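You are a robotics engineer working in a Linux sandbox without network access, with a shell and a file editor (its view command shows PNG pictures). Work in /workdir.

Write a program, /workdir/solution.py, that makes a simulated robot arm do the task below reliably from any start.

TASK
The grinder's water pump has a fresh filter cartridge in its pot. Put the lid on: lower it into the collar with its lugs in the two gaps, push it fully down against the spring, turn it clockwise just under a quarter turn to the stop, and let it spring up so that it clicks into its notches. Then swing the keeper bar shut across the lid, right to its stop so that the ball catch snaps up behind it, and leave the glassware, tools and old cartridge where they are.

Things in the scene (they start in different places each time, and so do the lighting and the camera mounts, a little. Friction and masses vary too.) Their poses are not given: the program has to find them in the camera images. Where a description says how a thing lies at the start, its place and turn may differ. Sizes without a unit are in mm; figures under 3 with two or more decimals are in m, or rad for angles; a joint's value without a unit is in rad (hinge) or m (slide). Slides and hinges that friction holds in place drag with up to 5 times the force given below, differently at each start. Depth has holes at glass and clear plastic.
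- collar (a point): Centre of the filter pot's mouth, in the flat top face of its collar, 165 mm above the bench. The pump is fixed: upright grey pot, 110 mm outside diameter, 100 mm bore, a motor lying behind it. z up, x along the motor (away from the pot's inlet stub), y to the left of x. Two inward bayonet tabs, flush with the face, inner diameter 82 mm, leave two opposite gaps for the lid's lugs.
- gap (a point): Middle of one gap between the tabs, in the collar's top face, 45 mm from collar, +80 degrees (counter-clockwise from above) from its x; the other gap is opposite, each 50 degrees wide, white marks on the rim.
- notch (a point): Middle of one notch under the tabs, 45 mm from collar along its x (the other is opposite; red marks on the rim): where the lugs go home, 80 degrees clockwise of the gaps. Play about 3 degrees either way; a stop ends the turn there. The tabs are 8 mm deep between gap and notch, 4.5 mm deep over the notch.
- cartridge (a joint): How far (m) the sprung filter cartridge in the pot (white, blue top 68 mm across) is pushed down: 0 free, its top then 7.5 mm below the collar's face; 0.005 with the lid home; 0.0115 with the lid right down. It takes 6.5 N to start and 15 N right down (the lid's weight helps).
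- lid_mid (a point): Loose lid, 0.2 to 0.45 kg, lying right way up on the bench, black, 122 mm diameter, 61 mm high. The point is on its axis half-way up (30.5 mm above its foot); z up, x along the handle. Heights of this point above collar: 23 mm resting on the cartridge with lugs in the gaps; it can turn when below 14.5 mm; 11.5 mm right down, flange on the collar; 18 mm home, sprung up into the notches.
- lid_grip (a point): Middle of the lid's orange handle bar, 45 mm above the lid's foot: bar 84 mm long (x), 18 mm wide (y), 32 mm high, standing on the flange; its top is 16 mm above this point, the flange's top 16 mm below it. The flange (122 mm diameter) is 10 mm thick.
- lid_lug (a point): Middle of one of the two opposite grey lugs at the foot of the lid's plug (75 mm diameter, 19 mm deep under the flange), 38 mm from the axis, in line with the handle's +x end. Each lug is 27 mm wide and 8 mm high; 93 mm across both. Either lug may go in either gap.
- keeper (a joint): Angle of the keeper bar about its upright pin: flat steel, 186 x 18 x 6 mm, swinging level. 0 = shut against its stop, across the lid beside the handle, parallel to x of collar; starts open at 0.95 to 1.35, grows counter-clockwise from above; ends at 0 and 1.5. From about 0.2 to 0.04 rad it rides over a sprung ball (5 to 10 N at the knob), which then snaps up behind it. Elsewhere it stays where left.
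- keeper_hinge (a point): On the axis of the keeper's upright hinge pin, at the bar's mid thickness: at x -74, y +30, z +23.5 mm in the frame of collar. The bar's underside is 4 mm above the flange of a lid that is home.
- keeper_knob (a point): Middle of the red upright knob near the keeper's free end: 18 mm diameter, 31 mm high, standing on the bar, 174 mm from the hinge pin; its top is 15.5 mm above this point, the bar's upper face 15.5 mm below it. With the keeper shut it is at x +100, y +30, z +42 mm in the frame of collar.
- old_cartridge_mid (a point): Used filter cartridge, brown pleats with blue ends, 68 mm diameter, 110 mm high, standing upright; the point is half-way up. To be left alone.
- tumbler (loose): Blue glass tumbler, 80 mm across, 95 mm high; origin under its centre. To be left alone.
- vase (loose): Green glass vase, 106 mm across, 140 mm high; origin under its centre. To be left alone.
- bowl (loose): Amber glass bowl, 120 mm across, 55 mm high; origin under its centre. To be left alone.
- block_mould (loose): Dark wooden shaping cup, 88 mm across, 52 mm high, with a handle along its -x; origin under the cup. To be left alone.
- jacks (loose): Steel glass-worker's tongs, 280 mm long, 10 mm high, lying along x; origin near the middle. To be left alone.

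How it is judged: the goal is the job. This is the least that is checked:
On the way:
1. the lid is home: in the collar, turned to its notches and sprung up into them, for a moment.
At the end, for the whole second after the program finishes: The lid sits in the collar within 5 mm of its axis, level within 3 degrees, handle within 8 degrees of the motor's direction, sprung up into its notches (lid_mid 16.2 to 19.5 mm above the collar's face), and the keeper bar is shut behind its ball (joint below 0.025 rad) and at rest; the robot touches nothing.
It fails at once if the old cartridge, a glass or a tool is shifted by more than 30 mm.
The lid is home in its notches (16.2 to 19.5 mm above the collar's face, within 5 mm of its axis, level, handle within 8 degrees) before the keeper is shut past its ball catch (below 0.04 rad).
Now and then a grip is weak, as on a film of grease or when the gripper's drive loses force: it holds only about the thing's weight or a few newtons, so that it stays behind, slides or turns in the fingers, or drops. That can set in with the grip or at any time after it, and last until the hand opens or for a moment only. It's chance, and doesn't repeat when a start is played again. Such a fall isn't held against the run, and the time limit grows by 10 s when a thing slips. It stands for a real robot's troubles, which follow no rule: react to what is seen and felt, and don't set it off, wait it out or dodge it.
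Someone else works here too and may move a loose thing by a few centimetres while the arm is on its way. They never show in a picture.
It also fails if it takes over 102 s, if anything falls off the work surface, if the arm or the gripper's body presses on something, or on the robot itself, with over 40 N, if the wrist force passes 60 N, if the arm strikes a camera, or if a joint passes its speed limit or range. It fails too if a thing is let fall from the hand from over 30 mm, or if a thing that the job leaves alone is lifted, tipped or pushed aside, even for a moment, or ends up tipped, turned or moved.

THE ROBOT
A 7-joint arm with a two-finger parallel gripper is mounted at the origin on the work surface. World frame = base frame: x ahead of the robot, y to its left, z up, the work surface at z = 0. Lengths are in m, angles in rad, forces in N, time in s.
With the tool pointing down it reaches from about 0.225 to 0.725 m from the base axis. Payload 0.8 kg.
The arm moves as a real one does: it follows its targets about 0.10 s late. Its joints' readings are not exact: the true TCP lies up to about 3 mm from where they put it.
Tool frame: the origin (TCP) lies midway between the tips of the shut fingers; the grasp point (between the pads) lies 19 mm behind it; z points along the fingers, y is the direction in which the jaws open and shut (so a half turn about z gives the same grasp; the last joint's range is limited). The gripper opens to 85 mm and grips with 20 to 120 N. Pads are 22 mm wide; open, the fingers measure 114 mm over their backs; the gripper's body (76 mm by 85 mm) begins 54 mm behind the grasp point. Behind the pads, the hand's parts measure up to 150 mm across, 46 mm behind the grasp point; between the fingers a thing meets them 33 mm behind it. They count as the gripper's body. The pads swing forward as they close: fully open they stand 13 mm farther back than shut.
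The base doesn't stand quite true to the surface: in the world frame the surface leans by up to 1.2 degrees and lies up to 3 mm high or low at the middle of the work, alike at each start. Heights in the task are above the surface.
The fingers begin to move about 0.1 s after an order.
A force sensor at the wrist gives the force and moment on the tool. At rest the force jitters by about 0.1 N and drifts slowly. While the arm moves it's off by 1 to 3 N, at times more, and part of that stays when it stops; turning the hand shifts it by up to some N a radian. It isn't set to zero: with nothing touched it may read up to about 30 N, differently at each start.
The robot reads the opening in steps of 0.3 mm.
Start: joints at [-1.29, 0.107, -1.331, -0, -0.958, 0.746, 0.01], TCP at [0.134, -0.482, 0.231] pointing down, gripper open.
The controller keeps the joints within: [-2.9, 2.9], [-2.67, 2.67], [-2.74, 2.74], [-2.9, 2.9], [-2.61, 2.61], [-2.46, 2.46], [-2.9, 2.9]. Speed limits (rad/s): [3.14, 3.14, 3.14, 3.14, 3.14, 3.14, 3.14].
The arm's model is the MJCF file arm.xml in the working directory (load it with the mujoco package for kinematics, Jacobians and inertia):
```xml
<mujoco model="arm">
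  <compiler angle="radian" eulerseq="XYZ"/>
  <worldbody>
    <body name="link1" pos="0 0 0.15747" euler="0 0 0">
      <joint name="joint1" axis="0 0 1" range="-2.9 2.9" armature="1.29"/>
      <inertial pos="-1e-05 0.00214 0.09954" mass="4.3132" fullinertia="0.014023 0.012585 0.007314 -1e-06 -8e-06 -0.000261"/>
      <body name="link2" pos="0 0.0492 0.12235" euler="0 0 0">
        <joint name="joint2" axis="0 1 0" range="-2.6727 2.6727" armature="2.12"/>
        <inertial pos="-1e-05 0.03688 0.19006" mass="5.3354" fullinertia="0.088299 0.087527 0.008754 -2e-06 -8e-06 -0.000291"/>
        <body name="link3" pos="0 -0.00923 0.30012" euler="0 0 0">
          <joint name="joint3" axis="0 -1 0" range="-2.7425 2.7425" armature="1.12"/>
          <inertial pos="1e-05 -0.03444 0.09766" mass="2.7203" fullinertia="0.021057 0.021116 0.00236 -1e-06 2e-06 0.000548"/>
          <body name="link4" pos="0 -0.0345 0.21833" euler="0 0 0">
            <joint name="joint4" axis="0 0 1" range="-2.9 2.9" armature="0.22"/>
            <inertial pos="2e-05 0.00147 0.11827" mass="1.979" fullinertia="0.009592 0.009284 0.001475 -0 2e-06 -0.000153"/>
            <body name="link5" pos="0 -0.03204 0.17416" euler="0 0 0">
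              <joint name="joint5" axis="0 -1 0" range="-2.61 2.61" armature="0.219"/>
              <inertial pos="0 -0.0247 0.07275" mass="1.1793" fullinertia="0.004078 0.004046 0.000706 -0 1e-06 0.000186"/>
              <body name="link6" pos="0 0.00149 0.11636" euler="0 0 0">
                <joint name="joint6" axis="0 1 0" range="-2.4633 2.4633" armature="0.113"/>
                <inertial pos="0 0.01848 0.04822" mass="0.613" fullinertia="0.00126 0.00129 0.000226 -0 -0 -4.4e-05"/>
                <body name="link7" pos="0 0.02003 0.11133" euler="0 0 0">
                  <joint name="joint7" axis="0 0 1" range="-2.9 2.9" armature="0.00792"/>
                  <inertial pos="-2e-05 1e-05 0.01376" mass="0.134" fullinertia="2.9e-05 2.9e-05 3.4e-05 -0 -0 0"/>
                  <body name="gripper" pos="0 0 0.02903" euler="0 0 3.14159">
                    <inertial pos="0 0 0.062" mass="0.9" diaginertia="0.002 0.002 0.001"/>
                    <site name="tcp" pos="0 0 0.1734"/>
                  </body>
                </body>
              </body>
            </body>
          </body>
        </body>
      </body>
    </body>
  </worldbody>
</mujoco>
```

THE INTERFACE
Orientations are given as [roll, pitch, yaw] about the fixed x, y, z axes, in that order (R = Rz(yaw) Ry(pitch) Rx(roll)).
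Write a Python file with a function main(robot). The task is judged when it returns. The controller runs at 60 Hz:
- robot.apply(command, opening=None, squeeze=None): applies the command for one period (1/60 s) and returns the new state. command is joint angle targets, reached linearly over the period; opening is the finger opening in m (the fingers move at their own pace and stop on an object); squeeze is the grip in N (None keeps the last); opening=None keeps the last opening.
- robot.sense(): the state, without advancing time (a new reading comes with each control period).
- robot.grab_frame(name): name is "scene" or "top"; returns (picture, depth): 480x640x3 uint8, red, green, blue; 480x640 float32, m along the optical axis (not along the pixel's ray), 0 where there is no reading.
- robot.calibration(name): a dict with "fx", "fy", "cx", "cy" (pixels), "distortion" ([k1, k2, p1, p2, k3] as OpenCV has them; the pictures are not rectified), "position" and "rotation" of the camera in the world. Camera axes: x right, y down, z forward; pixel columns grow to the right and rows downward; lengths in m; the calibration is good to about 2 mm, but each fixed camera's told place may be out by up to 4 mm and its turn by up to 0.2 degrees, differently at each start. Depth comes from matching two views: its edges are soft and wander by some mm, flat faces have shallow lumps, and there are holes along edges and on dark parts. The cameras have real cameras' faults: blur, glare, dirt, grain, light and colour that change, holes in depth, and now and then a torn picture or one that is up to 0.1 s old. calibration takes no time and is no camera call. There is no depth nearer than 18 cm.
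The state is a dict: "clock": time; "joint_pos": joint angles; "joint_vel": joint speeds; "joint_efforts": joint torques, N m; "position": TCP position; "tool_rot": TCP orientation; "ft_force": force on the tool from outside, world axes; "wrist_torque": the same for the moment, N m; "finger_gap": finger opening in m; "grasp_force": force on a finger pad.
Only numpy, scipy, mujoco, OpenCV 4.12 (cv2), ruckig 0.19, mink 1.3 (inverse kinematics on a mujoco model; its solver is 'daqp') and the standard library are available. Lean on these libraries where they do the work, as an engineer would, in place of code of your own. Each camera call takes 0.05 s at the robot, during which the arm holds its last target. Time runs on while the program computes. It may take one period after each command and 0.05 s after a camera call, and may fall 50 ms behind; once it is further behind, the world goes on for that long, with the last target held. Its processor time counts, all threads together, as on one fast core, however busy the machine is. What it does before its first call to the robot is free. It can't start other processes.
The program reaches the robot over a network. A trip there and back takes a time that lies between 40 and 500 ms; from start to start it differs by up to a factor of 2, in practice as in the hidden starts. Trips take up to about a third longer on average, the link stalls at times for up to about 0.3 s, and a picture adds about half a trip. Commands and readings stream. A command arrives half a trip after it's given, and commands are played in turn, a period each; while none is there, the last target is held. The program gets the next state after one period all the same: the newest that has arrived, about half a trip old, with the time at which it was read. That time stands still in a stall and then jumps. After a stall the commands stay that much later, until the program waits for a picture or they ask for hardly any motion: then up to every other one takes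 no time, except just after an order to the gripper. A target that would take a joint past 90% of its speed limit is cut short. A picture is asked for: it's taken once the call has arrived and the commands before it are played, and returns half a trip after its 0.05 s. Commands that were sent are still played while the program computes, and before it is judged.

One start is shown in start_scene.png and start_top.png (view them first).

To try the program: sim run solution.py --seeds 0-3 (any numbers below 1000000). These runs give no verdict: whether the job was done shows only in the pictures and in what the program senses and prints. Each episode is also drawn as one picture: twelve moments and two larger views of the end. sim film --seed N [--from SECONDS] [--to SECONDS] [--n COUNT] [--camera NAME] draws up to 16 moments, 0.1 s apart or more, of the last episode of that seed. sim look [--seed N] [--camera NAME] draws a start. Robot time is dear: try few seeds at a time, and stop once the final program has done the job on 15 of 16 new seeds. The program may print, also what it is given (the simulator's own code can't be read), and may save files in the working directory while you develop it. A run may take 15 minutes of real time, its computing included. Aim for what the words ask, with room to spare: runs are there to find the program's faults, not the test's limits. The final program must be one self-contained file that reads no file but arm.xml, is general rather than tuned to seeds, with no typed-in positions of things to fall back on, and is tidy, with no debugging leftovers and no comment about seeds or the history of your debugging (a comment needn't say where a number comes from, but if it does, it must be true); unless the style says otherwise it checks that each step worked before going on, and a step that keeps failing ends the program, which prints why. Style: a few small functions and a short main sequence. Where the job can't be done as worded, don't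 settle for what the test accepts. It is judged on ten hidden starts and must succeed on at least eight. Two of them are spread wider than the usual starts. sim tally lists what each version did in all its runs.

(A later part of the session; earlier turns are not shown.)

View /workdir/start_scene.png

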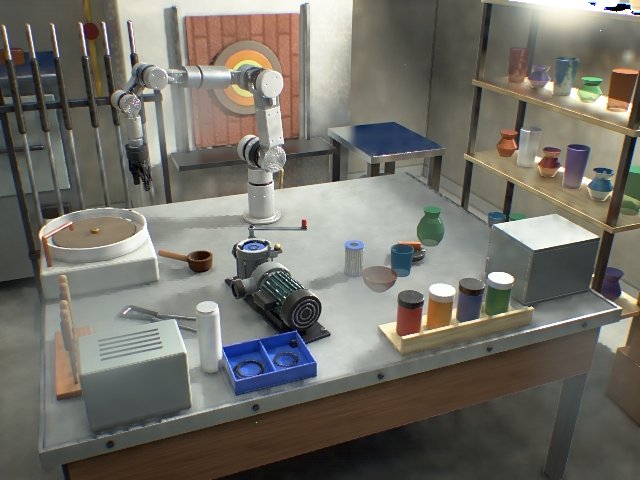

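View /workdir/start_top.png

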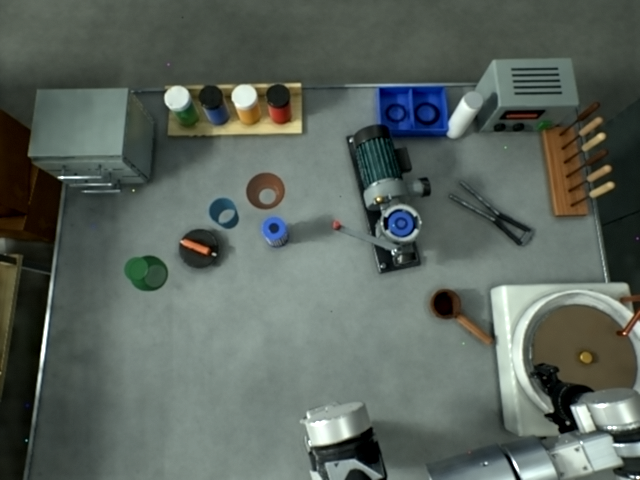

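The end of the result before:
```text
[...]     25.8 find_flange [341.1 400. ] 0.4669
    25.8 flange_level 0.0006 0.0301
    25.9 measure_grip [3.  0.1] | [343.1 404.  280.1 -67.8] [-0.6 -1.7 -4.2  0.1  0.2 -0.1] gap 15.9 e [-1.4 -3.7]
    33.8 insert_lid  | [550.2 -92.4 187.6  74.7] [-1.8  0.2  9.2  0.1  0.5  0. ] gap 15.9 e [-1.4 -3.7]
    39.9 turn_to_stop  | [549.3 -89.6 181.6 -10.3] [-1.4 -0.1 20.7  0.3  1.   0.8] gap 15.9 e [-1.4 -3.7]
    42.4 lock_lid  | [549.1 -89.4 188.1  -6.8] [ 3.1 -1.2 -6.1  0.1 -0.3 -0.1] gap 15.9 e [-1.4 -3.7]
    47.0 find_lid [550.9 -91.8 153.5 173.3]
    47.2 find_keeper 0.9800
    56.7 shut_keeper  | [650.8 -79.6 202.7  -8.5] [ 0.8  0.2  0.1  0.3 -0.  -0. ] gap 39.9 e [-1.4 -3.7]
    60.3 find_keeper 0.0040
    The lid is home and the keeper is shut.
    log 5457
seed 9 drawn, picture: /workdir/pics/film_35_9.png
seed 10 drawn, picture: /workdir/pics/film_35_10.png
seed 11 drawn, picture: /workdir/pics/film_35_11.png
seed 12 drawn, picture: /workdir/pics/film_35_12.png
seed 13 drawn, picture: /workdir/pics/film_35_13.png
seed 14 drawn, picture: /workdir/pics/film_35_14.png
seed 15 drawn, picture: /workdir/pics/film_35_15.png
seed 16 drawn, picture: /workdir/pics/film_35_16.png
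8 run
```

```bash
cd /workdir; python - <<'E'
import pickle,numpy as np,cv2
K=[47649,61637,88641,24588,96475,44723,5457]
D=[pickle.load(open(f'data/r{k}.pkl','rb'))['top'] for k in K]
im=[d[0][0][...,::-1] for d in D]+[D[0][3][0][...,::-1],D[3][12][0][...,::-1]]
cv2.imwrite('pics/a.png',np.vstack([np.hstack(im[i:i+3]) for i in(0,3,6)]))
E
```

View /workdir/pics/a.png

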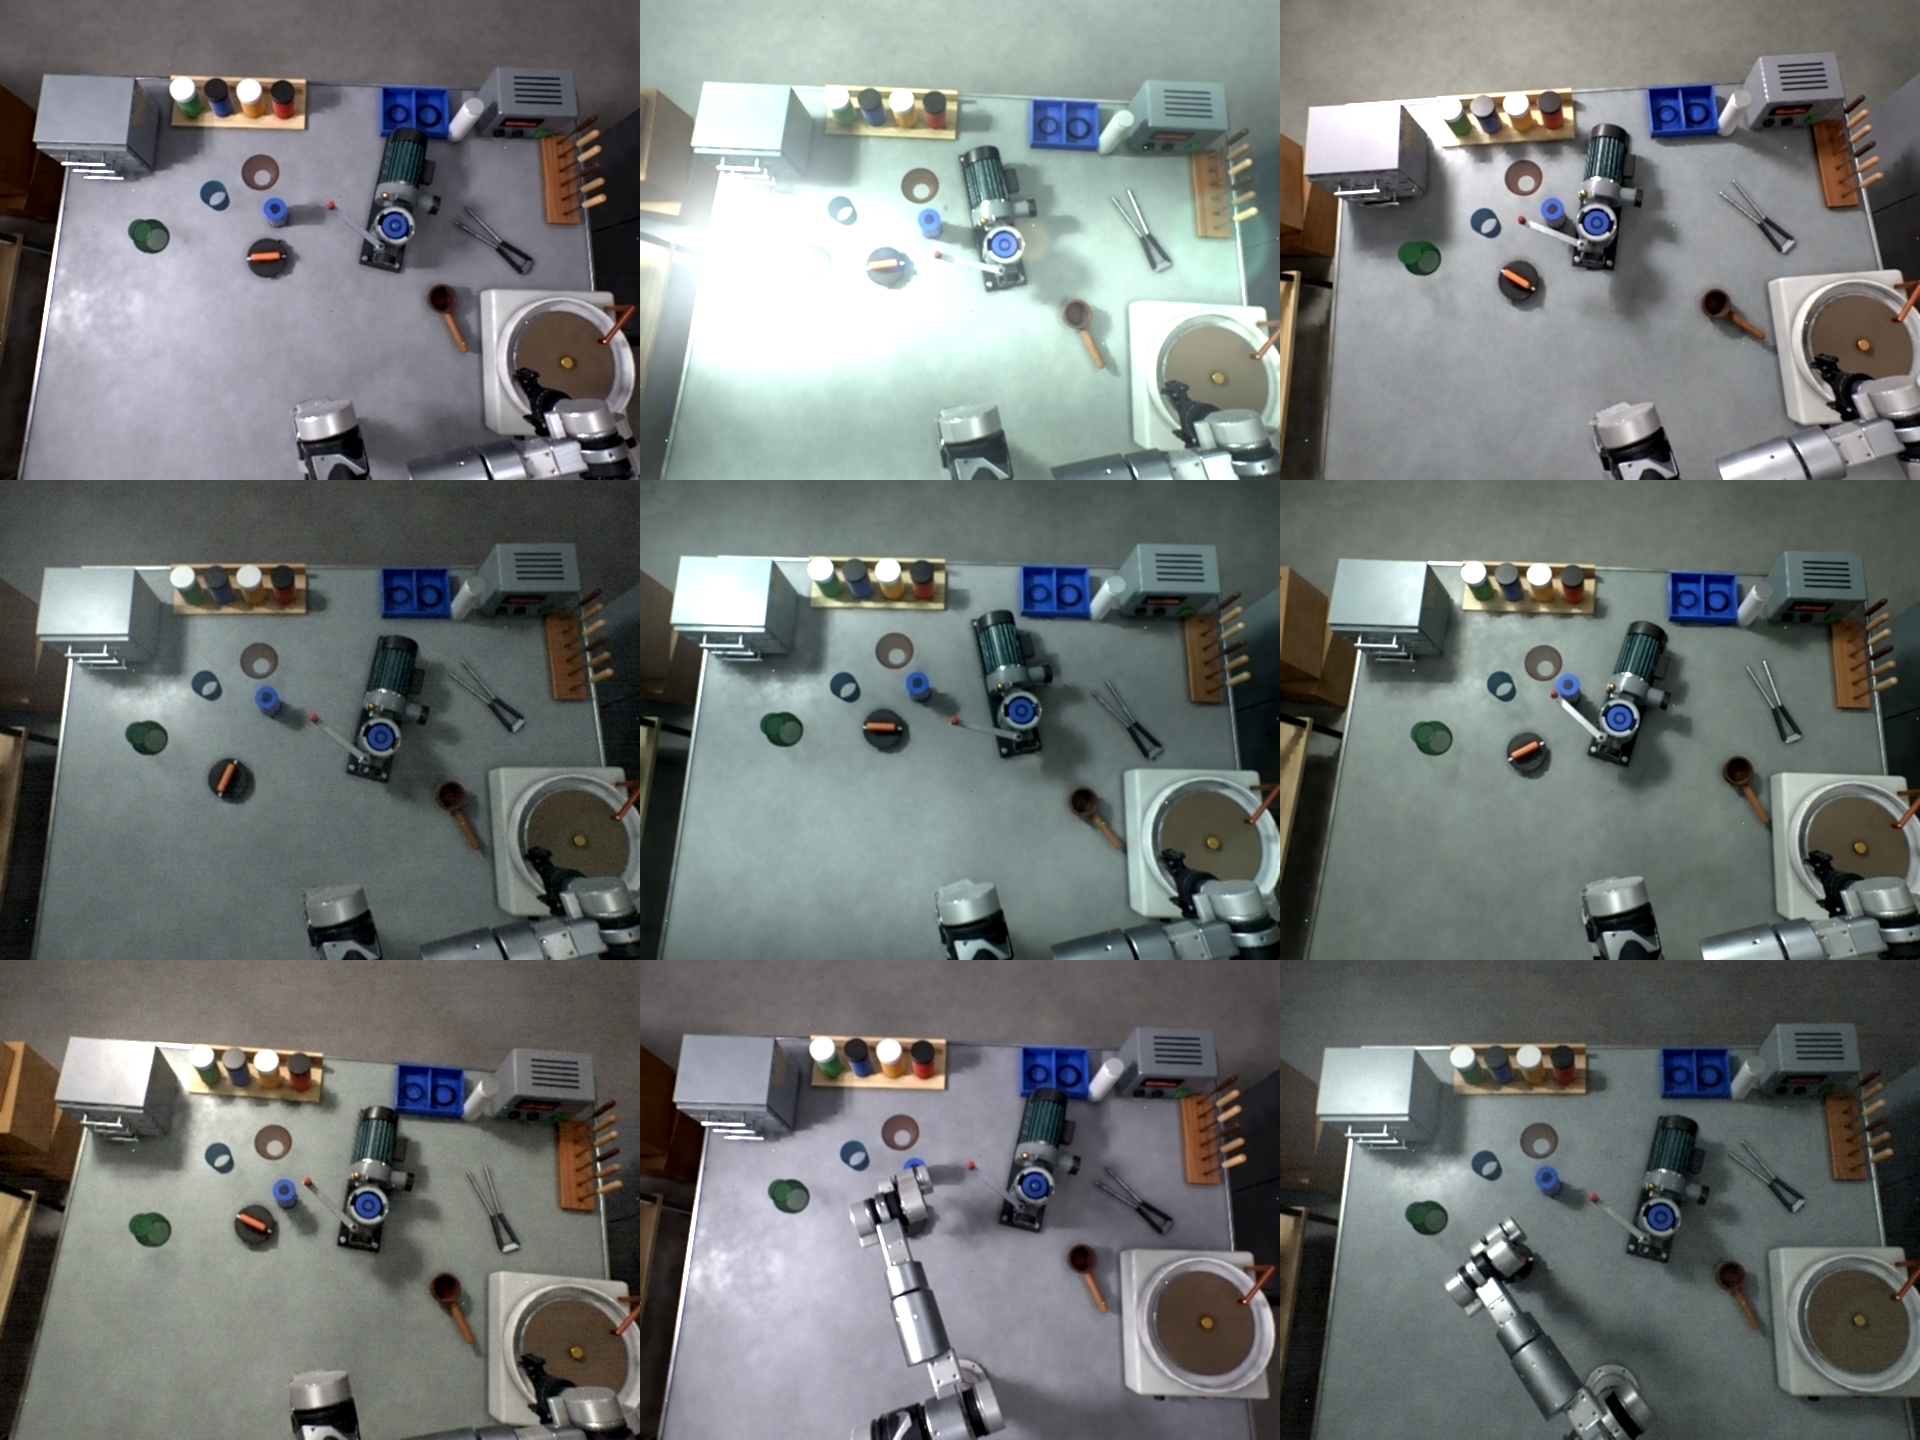

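```bash
cd /workdir; mkdir -p caps; cat > cap.py <<'E'
import pickle
def main(robot):
    d={'cal_top':robot.calibration('top'),'top':[robot.grab_frame('top') for _ in range(3)]}
    k=int(d['cal_top']['position'][0]*1e7)%100000;print(k)
    pickle.dump(d,open(f'caps/{k}.pkl','wb'))
E
sim run cap.py --seeds 100-139 > o3.txt; cat > t5.py <<'E'
from t2 import *
import re
S=re.findall(r'seed (\d+): .*?printed:\s+(\d+)',open('o3.txt').read(),re.S);im=[]
for s,k in S:
    d=pickle.load(open(f'caps/{k}.pkl','rb'));v=View(F(d));a=d['top'][0][0][130:350,100:480,::-1].copy();cv2.putText(a,s,(5,20),0,.6,(0,0,255),2);im.append(a)
    try:
        c=find_collar(v);a=find_keeper(v,c);l=find_lid(v)
        bar_=hinge_of(c)+np.linspace(0,.174,30)[:,None]*unit(c[3]+a)
        print(s,c*U,round(a,2),l*U,'bar %.0f daz %.2f'%(length(bar_-l[:2]).min()*1e3,bearing(l)-bearing(v.eye)))
    except Trouble as w: print(s,w)
cv2.imwrite('pics/a.png',np.vstack([np.hstack(im[i:i+5]) for i in range(0,40,5)]))
E
python t5.py
```

View /workdir/pics/a.png

```text
100 [ 479.1 -120.4  165.   -15.7] 1.23 [ 429.2  440.2    0.  -164.4] bar 380 daz 0.73
101 [ 571.4 -164.1  165.     3.2] 1.35 [ 411.6  364.1    0.  -166.2] bar 349 daz 0.60
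102 [ 488.9 -188.1  165.    14. ] 1.0 [355.9 336.8   0.  175.3] bar 365 daz 0.67
103 [ 535.4 -175.4  165.    12.6] 1.24 [ 466.4  391.7    0.  -159.7] bar 381 daz 0.59
104 [ 558.3 -109.1  165.    -7.9] 1.12 [359.8 286.3   0.  111. ] bar 308 daz 0.55
105 [574.2 -53.7 165.   -0.2] 1.22 [ 464.1  220.4    0.  -148.6] bar 127 daz 0.27
106 [ 572.8 -215.8  165.    -1.5] 1.11 [507.3 327.5   0.   51.4] bar 365 daz 0.49
107 [ 510.1 -249.5  165.     8.4] 1.02 [ 398.6  370.1    0.  -137.1] bar 452 daz 0.65
108 [ 566.  -126.1  165.    -5.5] 1.14 [326.5 286.5   0.   47.6] bar 341 daz 0.58
109 [ 545.6 -213.7  165.    -6.9] 1.21 [482.1 422.3   0.  116.5] bar 449 daz 0.52
110 [ 562.1 -141.7  165.    -0.1] 1.01 [ 370.2  419.3    0.  -160.8] bar 438 daz 0.66
111 [ 496.  -116.9  165.     5.3] 1.06 [547.5 203.7   0.  165.4] bar 150 daz 0.20
112 [553.5  -7.1 165.  -16. ] 1.07 [506.8 298.    0.  115.2] bar 170 daz 0.44
113 [ 480.3 -200.   165.     3.8] 0.98 [415.4 296.1   0.   57.9] bar 329 daz 0.47
114 [ 557.4 -202.8  165.     7.3] 1.33 [350.8 372.4   0.  157.4] bar 410 daz 0.68
115 [ 537.7 -125.4  165.    11. ] 1.05 [455.1 208.9   0.  174.9] bar 166 daz 0.31
116 [524.9 -10.9 165.   15.3] 1.08 [478.4 284.2   0.  122.9] bar 116 daz 0.37
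117 [ 564.8 -191.7  165.    -4.9] 1.03 [ 404.9  367.2    0.  -162.6] bar 427 daz 0.55
118 [568.9 -77.3 165.   -9.9] 1.13 [480.7 270.7   0.   88.3] bar 203 daz 0.35
119 [ 524.  -105.9  165.   -12.5] 1.18 [ 438.8  300.3    0.  -175.5] bar 248 daz 0.52
120 [ 566.9 -215.   165.     5.3] 1.36 [ 385.6  250.6    0.  -141.5] bar 298 daz 0.40
121 [ 548.4 -178.5  165.     2.3] 1.05 [402.4 362.3   0.  101. ] bar 390 daz 0.62
122 [ 559.9 -194.   165.   -10.4] 1.32 [415.  311.6   0.  176. ] bar 340 daz 0.48
123 [ 520.2 -143.4  165.    -7.1] 1.28 [457.  309.1   0.   51.4] bar 262 daz 0.45
124 [ 518.4 -152.5  165.    -6.9] 1.23 [ 420.5  258.     0.  -155.8] bar 241 daz 0.48
125 [528.7 -98.9 165.  -10.7] 1.08 [ 441.5  272.5    0.  -159.8] bar 231 daz 0.37
126 [ 572.6 -214.   165.   -14.3] 1.04 [ 391.   466.8    0.  -140.9] bar 563 daz 0.75
127 [ 619.5 -108.9  165.    14. ] 1.08 [530.8 347.9   0.   69.7] bar 282 daz 0.43
128 [ 555.2 -148.2  165.    -3. ] 1.16 [457.4 394.7   0.  109.6] bar 369 daz 0.56
129 [ 590.6 -154.1  165.    16.6] 1.19 [ 504.3  350.9    0.  -166.1] bar 325 daz 0.47
130 [ 560.9 -142.4  165.   -16.2] 0.99 [ 342.5  336.1    0.  -150. ] bar 427 daz 0.68
131 [ 550.8 -129.3  165.   -12.1] 1.22 [410.3 390.8   0.  111.9] bar 368 daz 0.69
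132 [ 512.3 -179.3  165.    13. ] 1.36 [487.2 337.4   0.  134.2] bar 335 daz 0.44
133 [ 488.6 -282.4  165.    15.4] 1.2 [419.8 287.3   0.  132.4] bar 387 daz 0.52
134 [536.4 -77.5 165.    9.7] 1.04 [337.6 388.4   0.  100.2] bar 339 daz 0.70
135 [ 667.2 -117.2  165.    16.9] 1.32 [454.4 326.1   0.  172.6] bar 291 daz 0.49
136 [ 492.7 -135.4  165.    -4.6] 1.03 [389.5 401.4   0.   47.3] bar 384 daz 0.66
137 [ 428.1 -318.1  165.   -14.9] 1.37 [394.9 331.3   0.  161.8] bar 448 daz 0.52
138 [546.7 -54.7 165.   15.2] 0.99 [455.7 405.8   0.   73. ] bar 293 daz 0.65
139 [488.2 -42.1 165.  -15.2] 1.3 [567.6 204.1   0.   50.2] bar 72 daz 0.20
```

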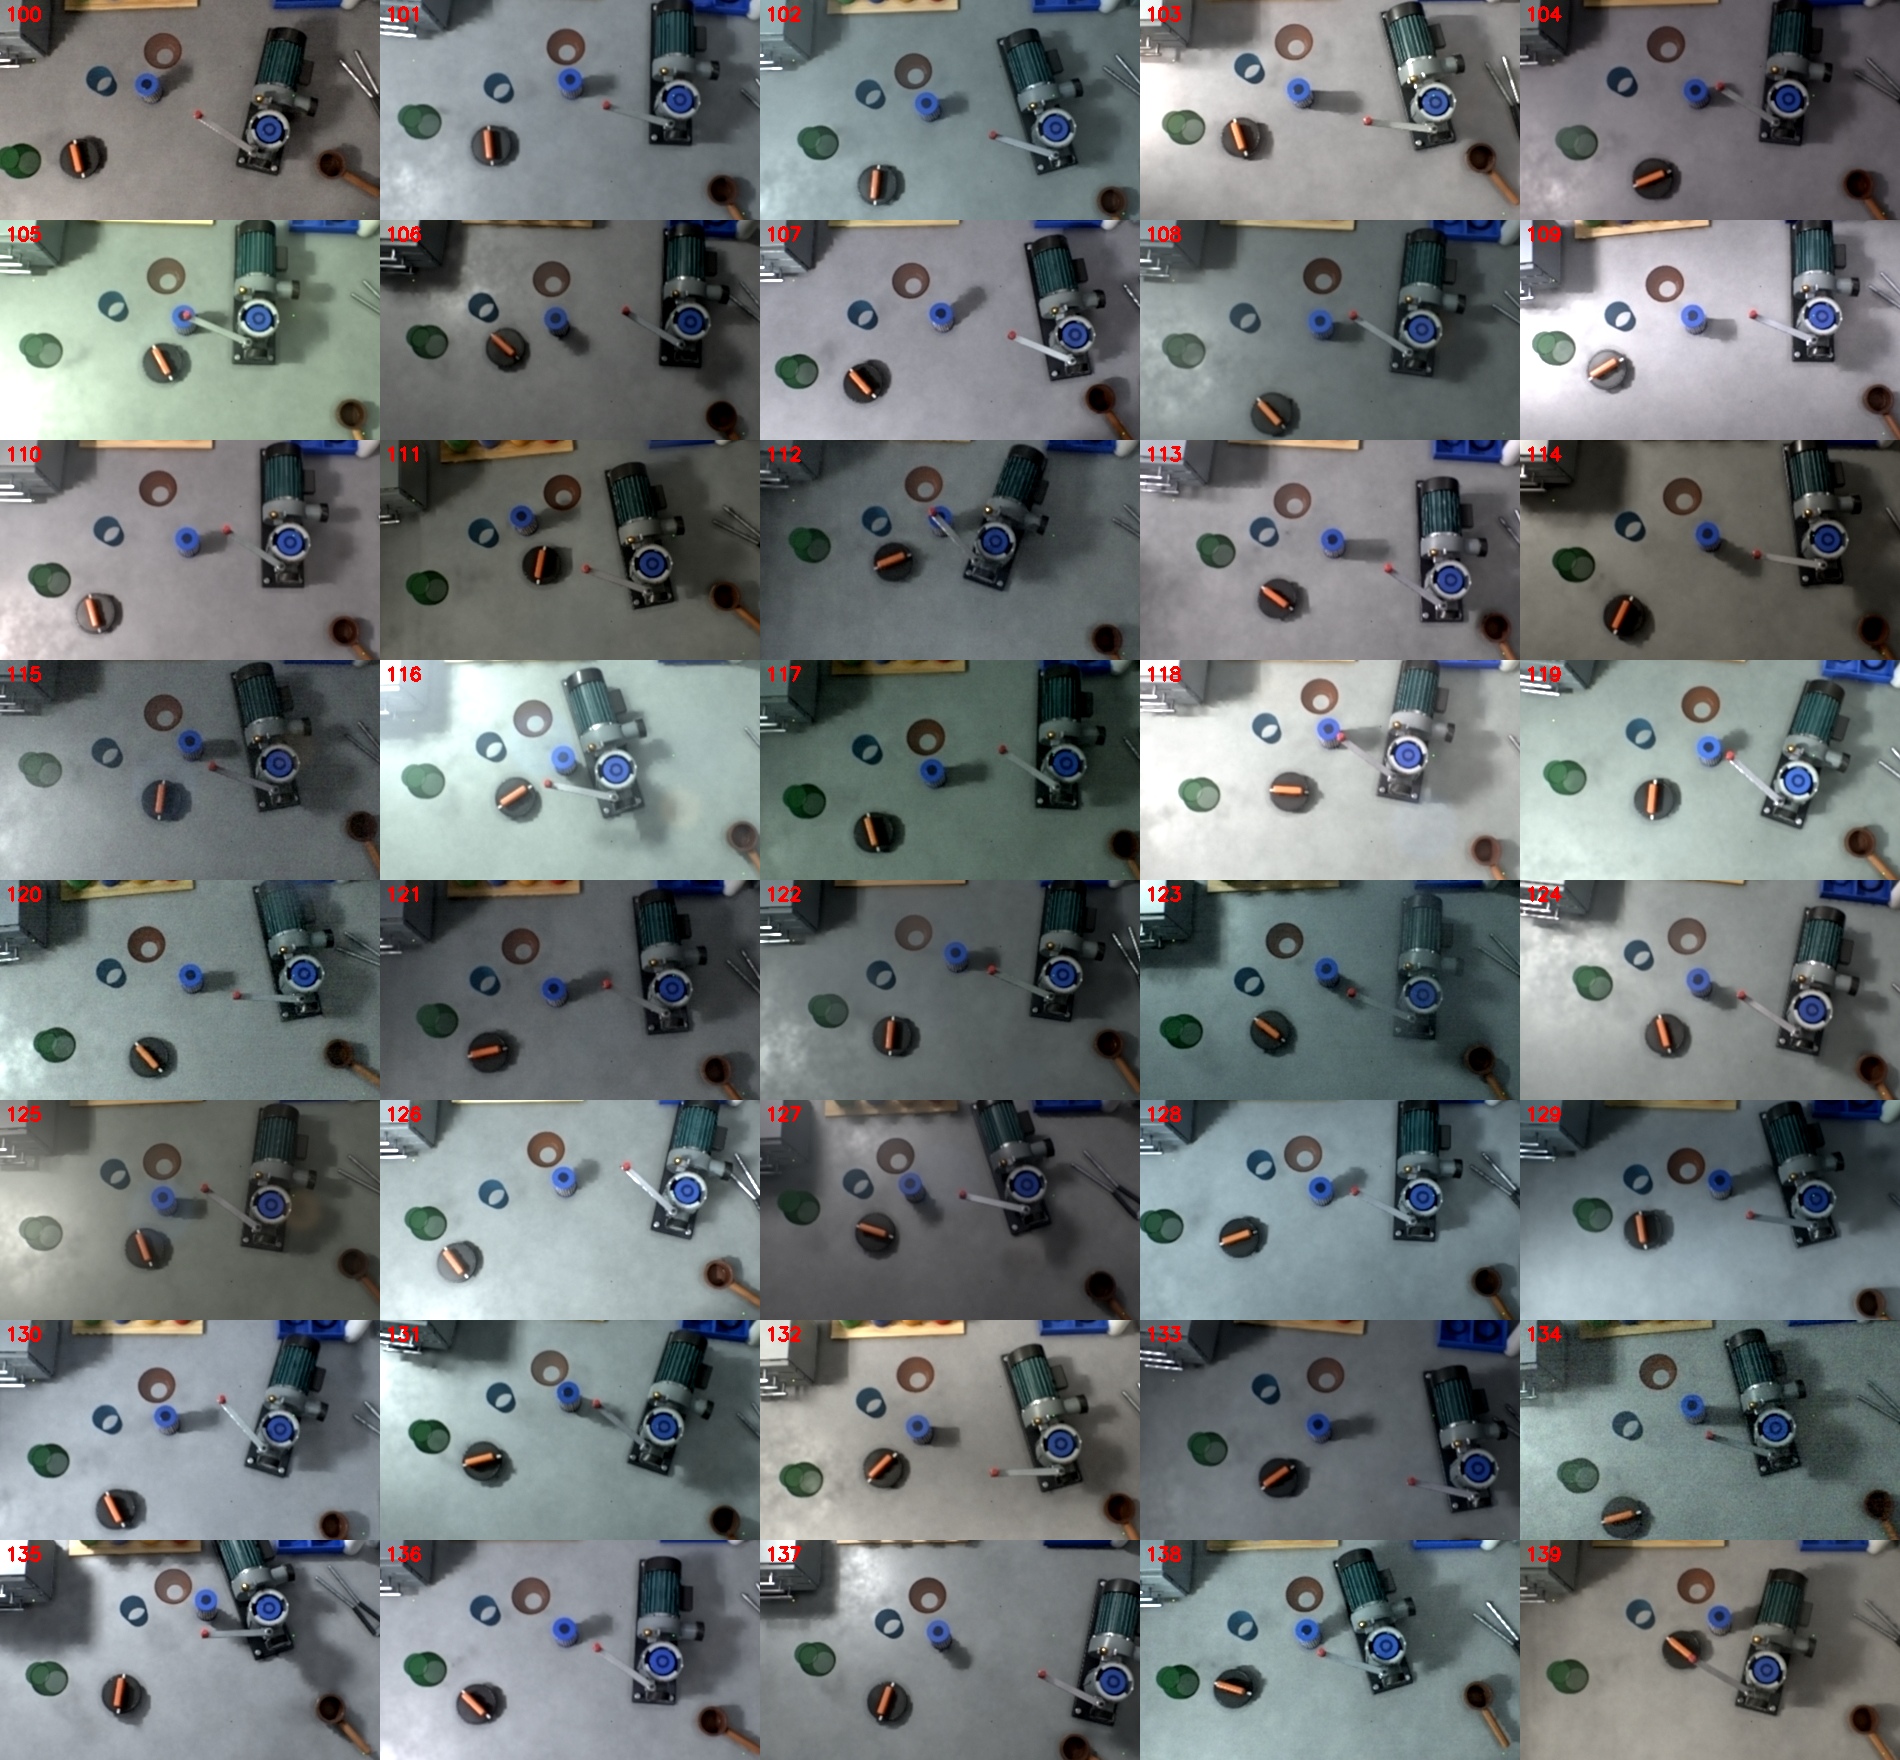

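```bash
cd /workdir; python - <<'E'
from ed import *
fn('find_lid','find_held_lid','''
def handle_on_disc(view, mask):
    """Rough pose of the lid from the bar-shaped part of a mask that stands on the best disc, if any."""
    candidates = []
    for blob in [blob for blob in blobs(mask & view.in_reach, 80) if blob.sum() < 900]:
        foot = max(np.percentile(view.height[blob], 70) - 0.056, 0.0)
        handle = view.at_height(blob, foot + 0.056)
        spread, axes = np.linalg.eigh(np.cov(handle.T))
        centre, score = find_flange(view, handle.mean(0), foot)
        if score > 0.5 and length(centre - handle.mean(0)) < 0.025 and spread[1] > 3 * spread[0]:
            candidates.append((score, [*handle.mean(0), foot, bearing(axes[:, 1])]))
    return max(candidates)[1] if candidates else None


def find_lid(view):
    """Pose of the lid at rest. Its handle is told by colour or, where glare washes that out, by height."""
    red, _, blue = np.moveaxis(view.rgb, -1, 0)
    orange = (red > 1.2 * blue + 12) & (view.height > 0.035) & (view.height < 0.3)
    rough = handle_on_disc(view, orange) or handle_on_disc(view, abs(view.height - 0.057) < 0.013)
    require(rough, "no upright lid is to be seen")
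    foot = rough[2] + flange_level(view, rough)[0]
    lid = rough = np.array([*rough[:2], foot if foot > 0.008 else 0.0, rough[3]])
    for _ in range(2):
        lid = fit_layers(view, HANDLE_LAYERS, lid, view.around(lid[:2], lid[2] + FLANGE_TOP, 0.057))
    return lid if length(lid[:2] - rough[:2]) < 0.015 else rough


def find_clutter(view, lid):
    """Places of whatever stands on the bench besides the lid; glass shows as holes in the depth."""
    solid = ndimage.binary_opening((view.height > 0.012) & (view.height < 0.3))
    glass = ndimage.binary_opening(np.isnan(view.height), iterations=2)
    xy = np.vstack([view.xy[solid], view.at_height(glass, 0.04)])
    return xy[(length(xy - lid[:2]) > FLANGE_RADIUS + 0.018) & (length(xy) < 0.9)]
''')
rep('''    centres = lid[:2] + np.mgrid[-12:13, -12:13].reshape(2, -1).T * 0.0006
    return max(centres, key=lambda c: edge @ np.exp(-((length(xy - c) - FLANGE_RADIUS) / 0.002) ** 2))
''','''
    def merit(centre):
        on_rim = np.exp(-((length(xy - centre) - FLANGE_RADIUS) / 0.002) ** 2)
        return edge @ on_rim - 100 * length(centre - lid[:2])

    return max(lid[:2] + np.mgrid[-12:13, -12:13].reshape(2, -1).T * 0.0006, key=merit)
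''')
fn('approach_lid','grip_lid','''
def hover_over(arm, lid):
    hover = over_lid(arm, lid, 0.08)
    arm.step(arm.target, opening=OPENING)
    arm.travel(hover[:2], hover[3])
    arm.move(hover)


def approach_lid(arm, lid):
    """Come to just above the handle, following it if it was moved meanwhile; return the lid's pose."""
    hover_over(arm, lid)
    if lid[2] == 0:
        centre, score = find_flange(arm.look(), lid[:2], 0.0)
        if score < 0.1 or length(centre - lid[:2]) > 0.01:
            lid = find_lid(arm.look_from_aside())
            hover_over(arm, lid)
    return lid
''')
i=s.index
fn('measure_grip','slide_into_gaps','''
def carry_to(arm, xy, yaw, clutter):
    """Carry the lid just off the bench if it lay there and the way is clear, else high."""
    start, way = arm.target[:2], xy - arm.target[:2]
    course = start + np.linspace(0.05 / max(length(way), 0.05), 1, 12)[:, None] * way
    if arm.target[2] < GRIP_HEIGHT + 0.005 and all(length(clutter - point).min() > 0.095 for point in course):
        arm.to_height(GRIP_HEIGHT + 0.028, 0.1)
        arm.move([*xy, arm.target[2], yaw], 0.25)
    else:
        arm.travel(xy, yaw, keep_close=True)


def measure_grip(arm, clutter):
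    """Show the lid to the camera, out to the side, at two yaws half a turn apart.

    The mean of the two offsets is the camera's error; the rest, returned, is the lid's offset in the hand.
    """
    side = arm.camera_bearing + 0.8
    yaws = sorted([side - 2.05, side - 2.05 + np.pi], key=lambda yaw: abs(yaw - arm.target[3]))
    carry_to(arm, 0.52 * unit(side), yaws[0], clutter)
    offsets = []
    for yaw in yaws:
        arm.move([*arm.target[:3], yaw])
        view = arm.look()
        check_grip(arm)
        offsets.append(find_held_lid(view, arm.pose) - arm.pose[:2])
    error, offset = np.mean(offsets, axis=0), turned((offsets[1] - offsets[0]) / 2, -yaws[1])
    require(length(error) < 0.016, "the lid has shifted between two looks")
    arm.camera_error = error
    require(length(offset) < 0.016, "the handle is held too far from its middle")
    return offset
''')
rep("lid, first_try):","lid, clutter):");rep("in_place=first_try and bearing(lid) - arm.camera_bearing > 0.4","clutter")
rep("    for attempt in range(5):","    clutter = find_clutter(view, find_lid(view))\n    for _ in range(5):");rep("first_try=attempt == 0","clutter")
E
cat > t6.py <<'E'
from t2 import *
import glob
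out=[]
for f in sorted(glob.glob('caps/*'))+['data/r61637.pkl']:
    v=View(F(pickle.load(open(f,'rb'))));l=find_lid(v);cl=find_clutter(v,l);way=.52*unit(bearing(v.eye)+.8)-l[:2]
    cle=min(length(cl-p).min() for p in l[:2]+np.linspace(.05/max(length(way),.05),1,12)[:,None]*way)
    v.rgb=200+np.random.randn(*v.rgb.shape)
    try: e=find_lid(v)-l;e[3]=wrap(e[3],np.pi);out.append([cle*1e3,length(e[:2])*1e3,e[3]*57])
    except Trouble as w: print(f,w)
print(np.array(out).T.round())
E
python t6.py; rm data/r*; cat solution.py tail.py > dev.py; for s in 111 135 137 139; do sim run dev.py --seeds $s; done
```

```text
[[124. 130. 163. 155. 150. 129. 128. 123. 129. 117. 133. 153. 129. 129. 165. 141. 118. 134.  83. 150. 142. 157. 187. 127. 173. 133. 100. 120. 170. 140. 153. 144. 133. 171. 138. 170. 147. 148. 114.
  151. 107.]
 [  6.   2.   5.   7.   5.   4.   9.   6.   4.   9.   5.   3.   0.   4.  13.   4.   1.   2.   9.   3.   6.   4.   3.   5.   4.   4.   7.   5.   7.   6.   2.   9.   2.   7.   4.   6.   4.   6.   8.
    6.   2.]
 [ -1.   6.   5.  -1.  -2.   1.  10.   0.  -0.  -1.   6.  -6.  -2.  -2.  -3.  -2.  -1.  -8.   1.  -4.  -4.   4.   1.   2.  -1.   3.   2.  -2.   0.  -3.   3.   4.  -5.   6.  -1.  -1.   3.   4.   3.
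   -2.  14.]]
seed 111: ran (55.63 s, 1.43 s of it while the program computed)
  peaks (forces smoothed over 0.04 s; joint_speed as a share of its limit): {'wrist_N': 27.83, 'joint_speed': 0.57}
  printed:
    1.1 find_collar [ 496.  -116.9  165.     5.3]
    1.2 find_lid [547.5 203.7   0.  165.4]
    1.3 find_lid [547.5 203.7   0.  165.4]
    6.5 find_flange [539.5 205.7] 0.1512
    10.0 grip_lid  | [548.3 204.4  36.7 -14.6] [-0.3  0.3  3.2  0.1  0.   0. ] gap 15.9 e [0. 0.]
    14.2 find_flange [301.1 421.3] 0.4243
    14.2 flange_level -0.0001 0.0419
    17.9 find_flange [305.2 419.5] 0.4394
    17.9 flange_level -0.0008 0.0131
    18.0 measure_grip [-2.1  0.2] | [299.2 425.5  64.1 117.4] [-1.1 -0.6 -2.9  0.  -0.  -0. ] gap 15.9 e [ 1.6 -2.9]
    28.5 slide_into_gaps  | [ 493.2 -108.3  194.4   85.2] [ 0.6 -1.5  0.5 -0.3 -0.1 -0. ] gap 15.9 e [ 1.6 -2.9]
    28.5 insert_lid  | [ 493.2 -108.3  194.4   85.2] [ 0.6 -1.5  0.5 -0.3 -0.1 -0. ] gap 15.9 e [ 1.6 -2.9]
    34.7 turn_to_stop  | [ 495.9 -111.8  182.     0.5] [-1.4 -3.6 20.6 -0.4  0.7  0.8] gap 15.9 e [ 1.6 -2.9]
    37.3 lock_lid  | [ 496.8 -110.8  188.6    3.9] [  5.9  -0.2 -11.1  -0.1  -1.2  -0. ] gap 15.9 e [ 1.6 -2.9]
    41.4 find_lid [ 495.1 -114.5  154.  -176.7]
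    41.5 find_keeper 1.0520
    51.2 shut_keeper  | [592.8 -82.1 203.3   3.6] [ 0.6  1.3 -0.3  0.1  0.   0. ] gap 39.9 e [ 1.6 -2.9]
    54.2 find_keeper 0.0000
    The lid is home and the keeper is shut.
    log 63454
seed 111 drawn, picture: /workdir/pics/film_76_111.png
1 run
seed 135: ran (56.33 s, 1.36 s of it while the program computed)
  peaks (forces smoothed over 0.04 s; joint_speed as a share of its limit): {'wrist_N': 23.35, 'joint_speed': 0.67}
  printed:
    1.2 find_collar [ 667.2 -117.2  165.    16.9]
    1.3 find_lid [454.4 326.1   0.  172.6]
    1.4 find_lid [454.4 326.1   0.  172.6]
    6.9 find_flange [454.4 324.1] 0.3554
    10.4 grip_lid  | [455.  326.7  36.6  -7.4] [ 0.1  0.2  1.8  0.1  0.  -0. ] gap 15.9 e [0. 0.]
    14.1 find_flange [309.1 416.7] 0.3879
    14.1 flange_level -0.0009 0.0235
    18.1 find_flange [310.9 416.5] 0.4034
    18.1 flange_level -0.0010 0.0330
    18.1 measure_grip [-0.4 -0.2] | [310.9 416.5  63.7 115.8] [ 1.4  0.1 -2.9  0.   0.  -0. ] gap 15.9 e [-0.4 -1.5]
    26.2 insert_lid  | [ 667.2 -115.   188.9   97. ] [-2.5  1.   9.1  0.3  0.6  0. ] gap 15.9 e [-0.4 -1.5]
    32.4 turn_to_stop  | [ 668.8 -113.6  182.    11.7] [-2.4  3.7 20.3  1.   0.9  0.9] gap 15.9 e [-0.4 -1.5]
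    35.2 lock_lid  | [ 669.1 -113.9  188.6   15.4] [ 4.1 -0.5 -7.   0.1 -1.1 -0.1] gap 15.9 e [-0.4 -1.5]
    40.2 find_lid [ 670.4 -115.2  150.8 -164.5]
    40.4 find_keeper 1.3240
    50.5 shut_keeper  | [757.1 -67.  203.7  14.5] [-1.4  0.7  0.6  0.3  0.3  0.1] gap 39.9 e [-0.4 -1.5]
    54.9 find_keeper 0.0000
    The lid is home and the keeper is shut.
    log 1892
seed 135 drawn, picture: /workdir/pics/film_77_135.png
1 run
seed 137: ran (57.88 s, 1.56 s of it while the program computed)
  peaks (forces smoothed over 0.04 s; joint_speed as a share of its limit): {'wrist_N': 26.54, 'joint_speed': 0.6}; upsets: ['lid was moved 26 mm at 4.0 s']
  printed:
    1.1 find_collar [ 428.1 -318.1  165.   -14.9]
    1.1 find_lid [394.9 331.3   0.  161.8]
    1.3 find_lid [394.9 331.3   0.  161.8]
    6.6 find_flange [414.9 319.3] 0.4010
    9.7 find_lid [419.3 324.2   0.  161.8]
    15.3 grip_lid  | [420.1 324.1  36.6 -18.2] [ 0.6 -0.2  2.3 -0.2 -0.   0. ] gap 15.9 e [0. 0.]
    18.9 find_flange [291. 433.] 0.4400
    18.9 flange_level -0.0009 0.1377
    22.7 find_flange [290.9 433.1] 0.4154
    22.7 flange_level -0.0009 0.1260
    22.7 measure_grip [1.1 0.1] | [290.9 431.1  64.  118.6] [-0.4 -1.4 -3.8 -0.  -0.  -0. ] gap 15.9 e [-1.2  2.3]
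    30.9 insert_lid  | [ 429.  -321.6  188.6   65.1] [-1.5  1.3  9.7  0.3  0.4 -0. ] gap 15.9 e [-1.2  2.3]
    36.5 turn_to_stop  | [ 429.7 -319.6  183.3  -19.6] [-0.3  5.3 21.2  1.   0.5  0.8] gap 15.9 e [-1.2  2.3]
    39.0 lock_lid  | [ 429.5 -320.   189.9  -16.4] [ 2.3 -1.3 -7.7 -0.5 -0.4 -0.1] gap 15.9 e [-1.2  2.3]
    43.1 find_lid [ 430.8 -317.6  154.   163.5]
    43.2 find_keeper 1.3680
    53.4 shut_keeper  | [ 532.6 -325.3  203.1  -16.8] [ 0.3  1.2 -0.7  0.2  0.  -0. ] gap 39.9 e [-1.2  2.3]
    56.4 find_keeper 0.0120
    The lid is home and the keeper is shut.
    log 49592
seed 137 drawn, picture: /workdir/pics/film_78_137.png
1 run
seed 139: ran (58.19 s, 1.58 s of it while the program computed)
  peaks (forces smoothed over 0.04 s; joint_speed as a share of its limit): {'wrist_N': 28.51, 'joint_speed': 0.59}
  printed:
    1.0 find_collar [488.2 -42.1 165.  -15.2]
    1.1 find_lid [567.6 204.1   0.   50.2]
    1.2 find_lid [567.6 204.1   0.   50.2]
    6.3 find_flange [573.6 208.1] 0.0982
    9.7 find_lid [569.7 206.1   0.   50.3]
    15.7 grip_lid  | [570.5 206.3  36.6  50.3] [ 0.1 -0.1  3.   0.   0.1  0. ] gap 15.9 e [0. 0.]
    19.8 find_flange [307.6 424.7] 0.3969
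    19.8 flange_level -0.0017 0.0226
    23.5 find_flange [311.8 414.7] 0.4646
    23.5 flange_level -0.0016 0.0100
    23.6 measure_grip [4.7 0.2] | [305.8 420.7 280.  -63.5] [ 0.2  1.3 -2.2 -0.1  0.2 -0.1] gap 15.9 e [ 3.7 -1.9]
    31.2 insert_lid  | [482.8 -44.5 188.4  64.8] [-2.   0.2  8.8  0.1  0.5  0. ] gap 15.9 e [ 3.7 -1.9]
    36.8 turn_to_stop  | [481.3 -39.8 182.1 -19.8] [-2.1  0.3 20.6 -0.2  0.9  0.8] gap 15.9 e [ 3.7 -1.9]
    39.4 lock_lid  | [481.2 -39.1 188.7 -16.6] [  3.7   1.7 -14.6   0.1  -0.8  -0.2] gap 15.9 e [ 3.7 -1.9]
    43.4 find_lid [488.6 -40.4 151.3 163.3]
    43.5 find_keeper 1.3120
    53.7 shut_keeper  | [584.5 -45.6 202.7 -17.4] [-0.6  1.2 -0.7 -0.   0.  -0.1] gap 39.9 e [ 3.7 -1.9]
    56.7 find_keeper 0.0000
    The lid is home and the keeper is shut.
    log 42432
seed 139 drawn, picture: /workdir/pics/film_79_139.png
1 run
```

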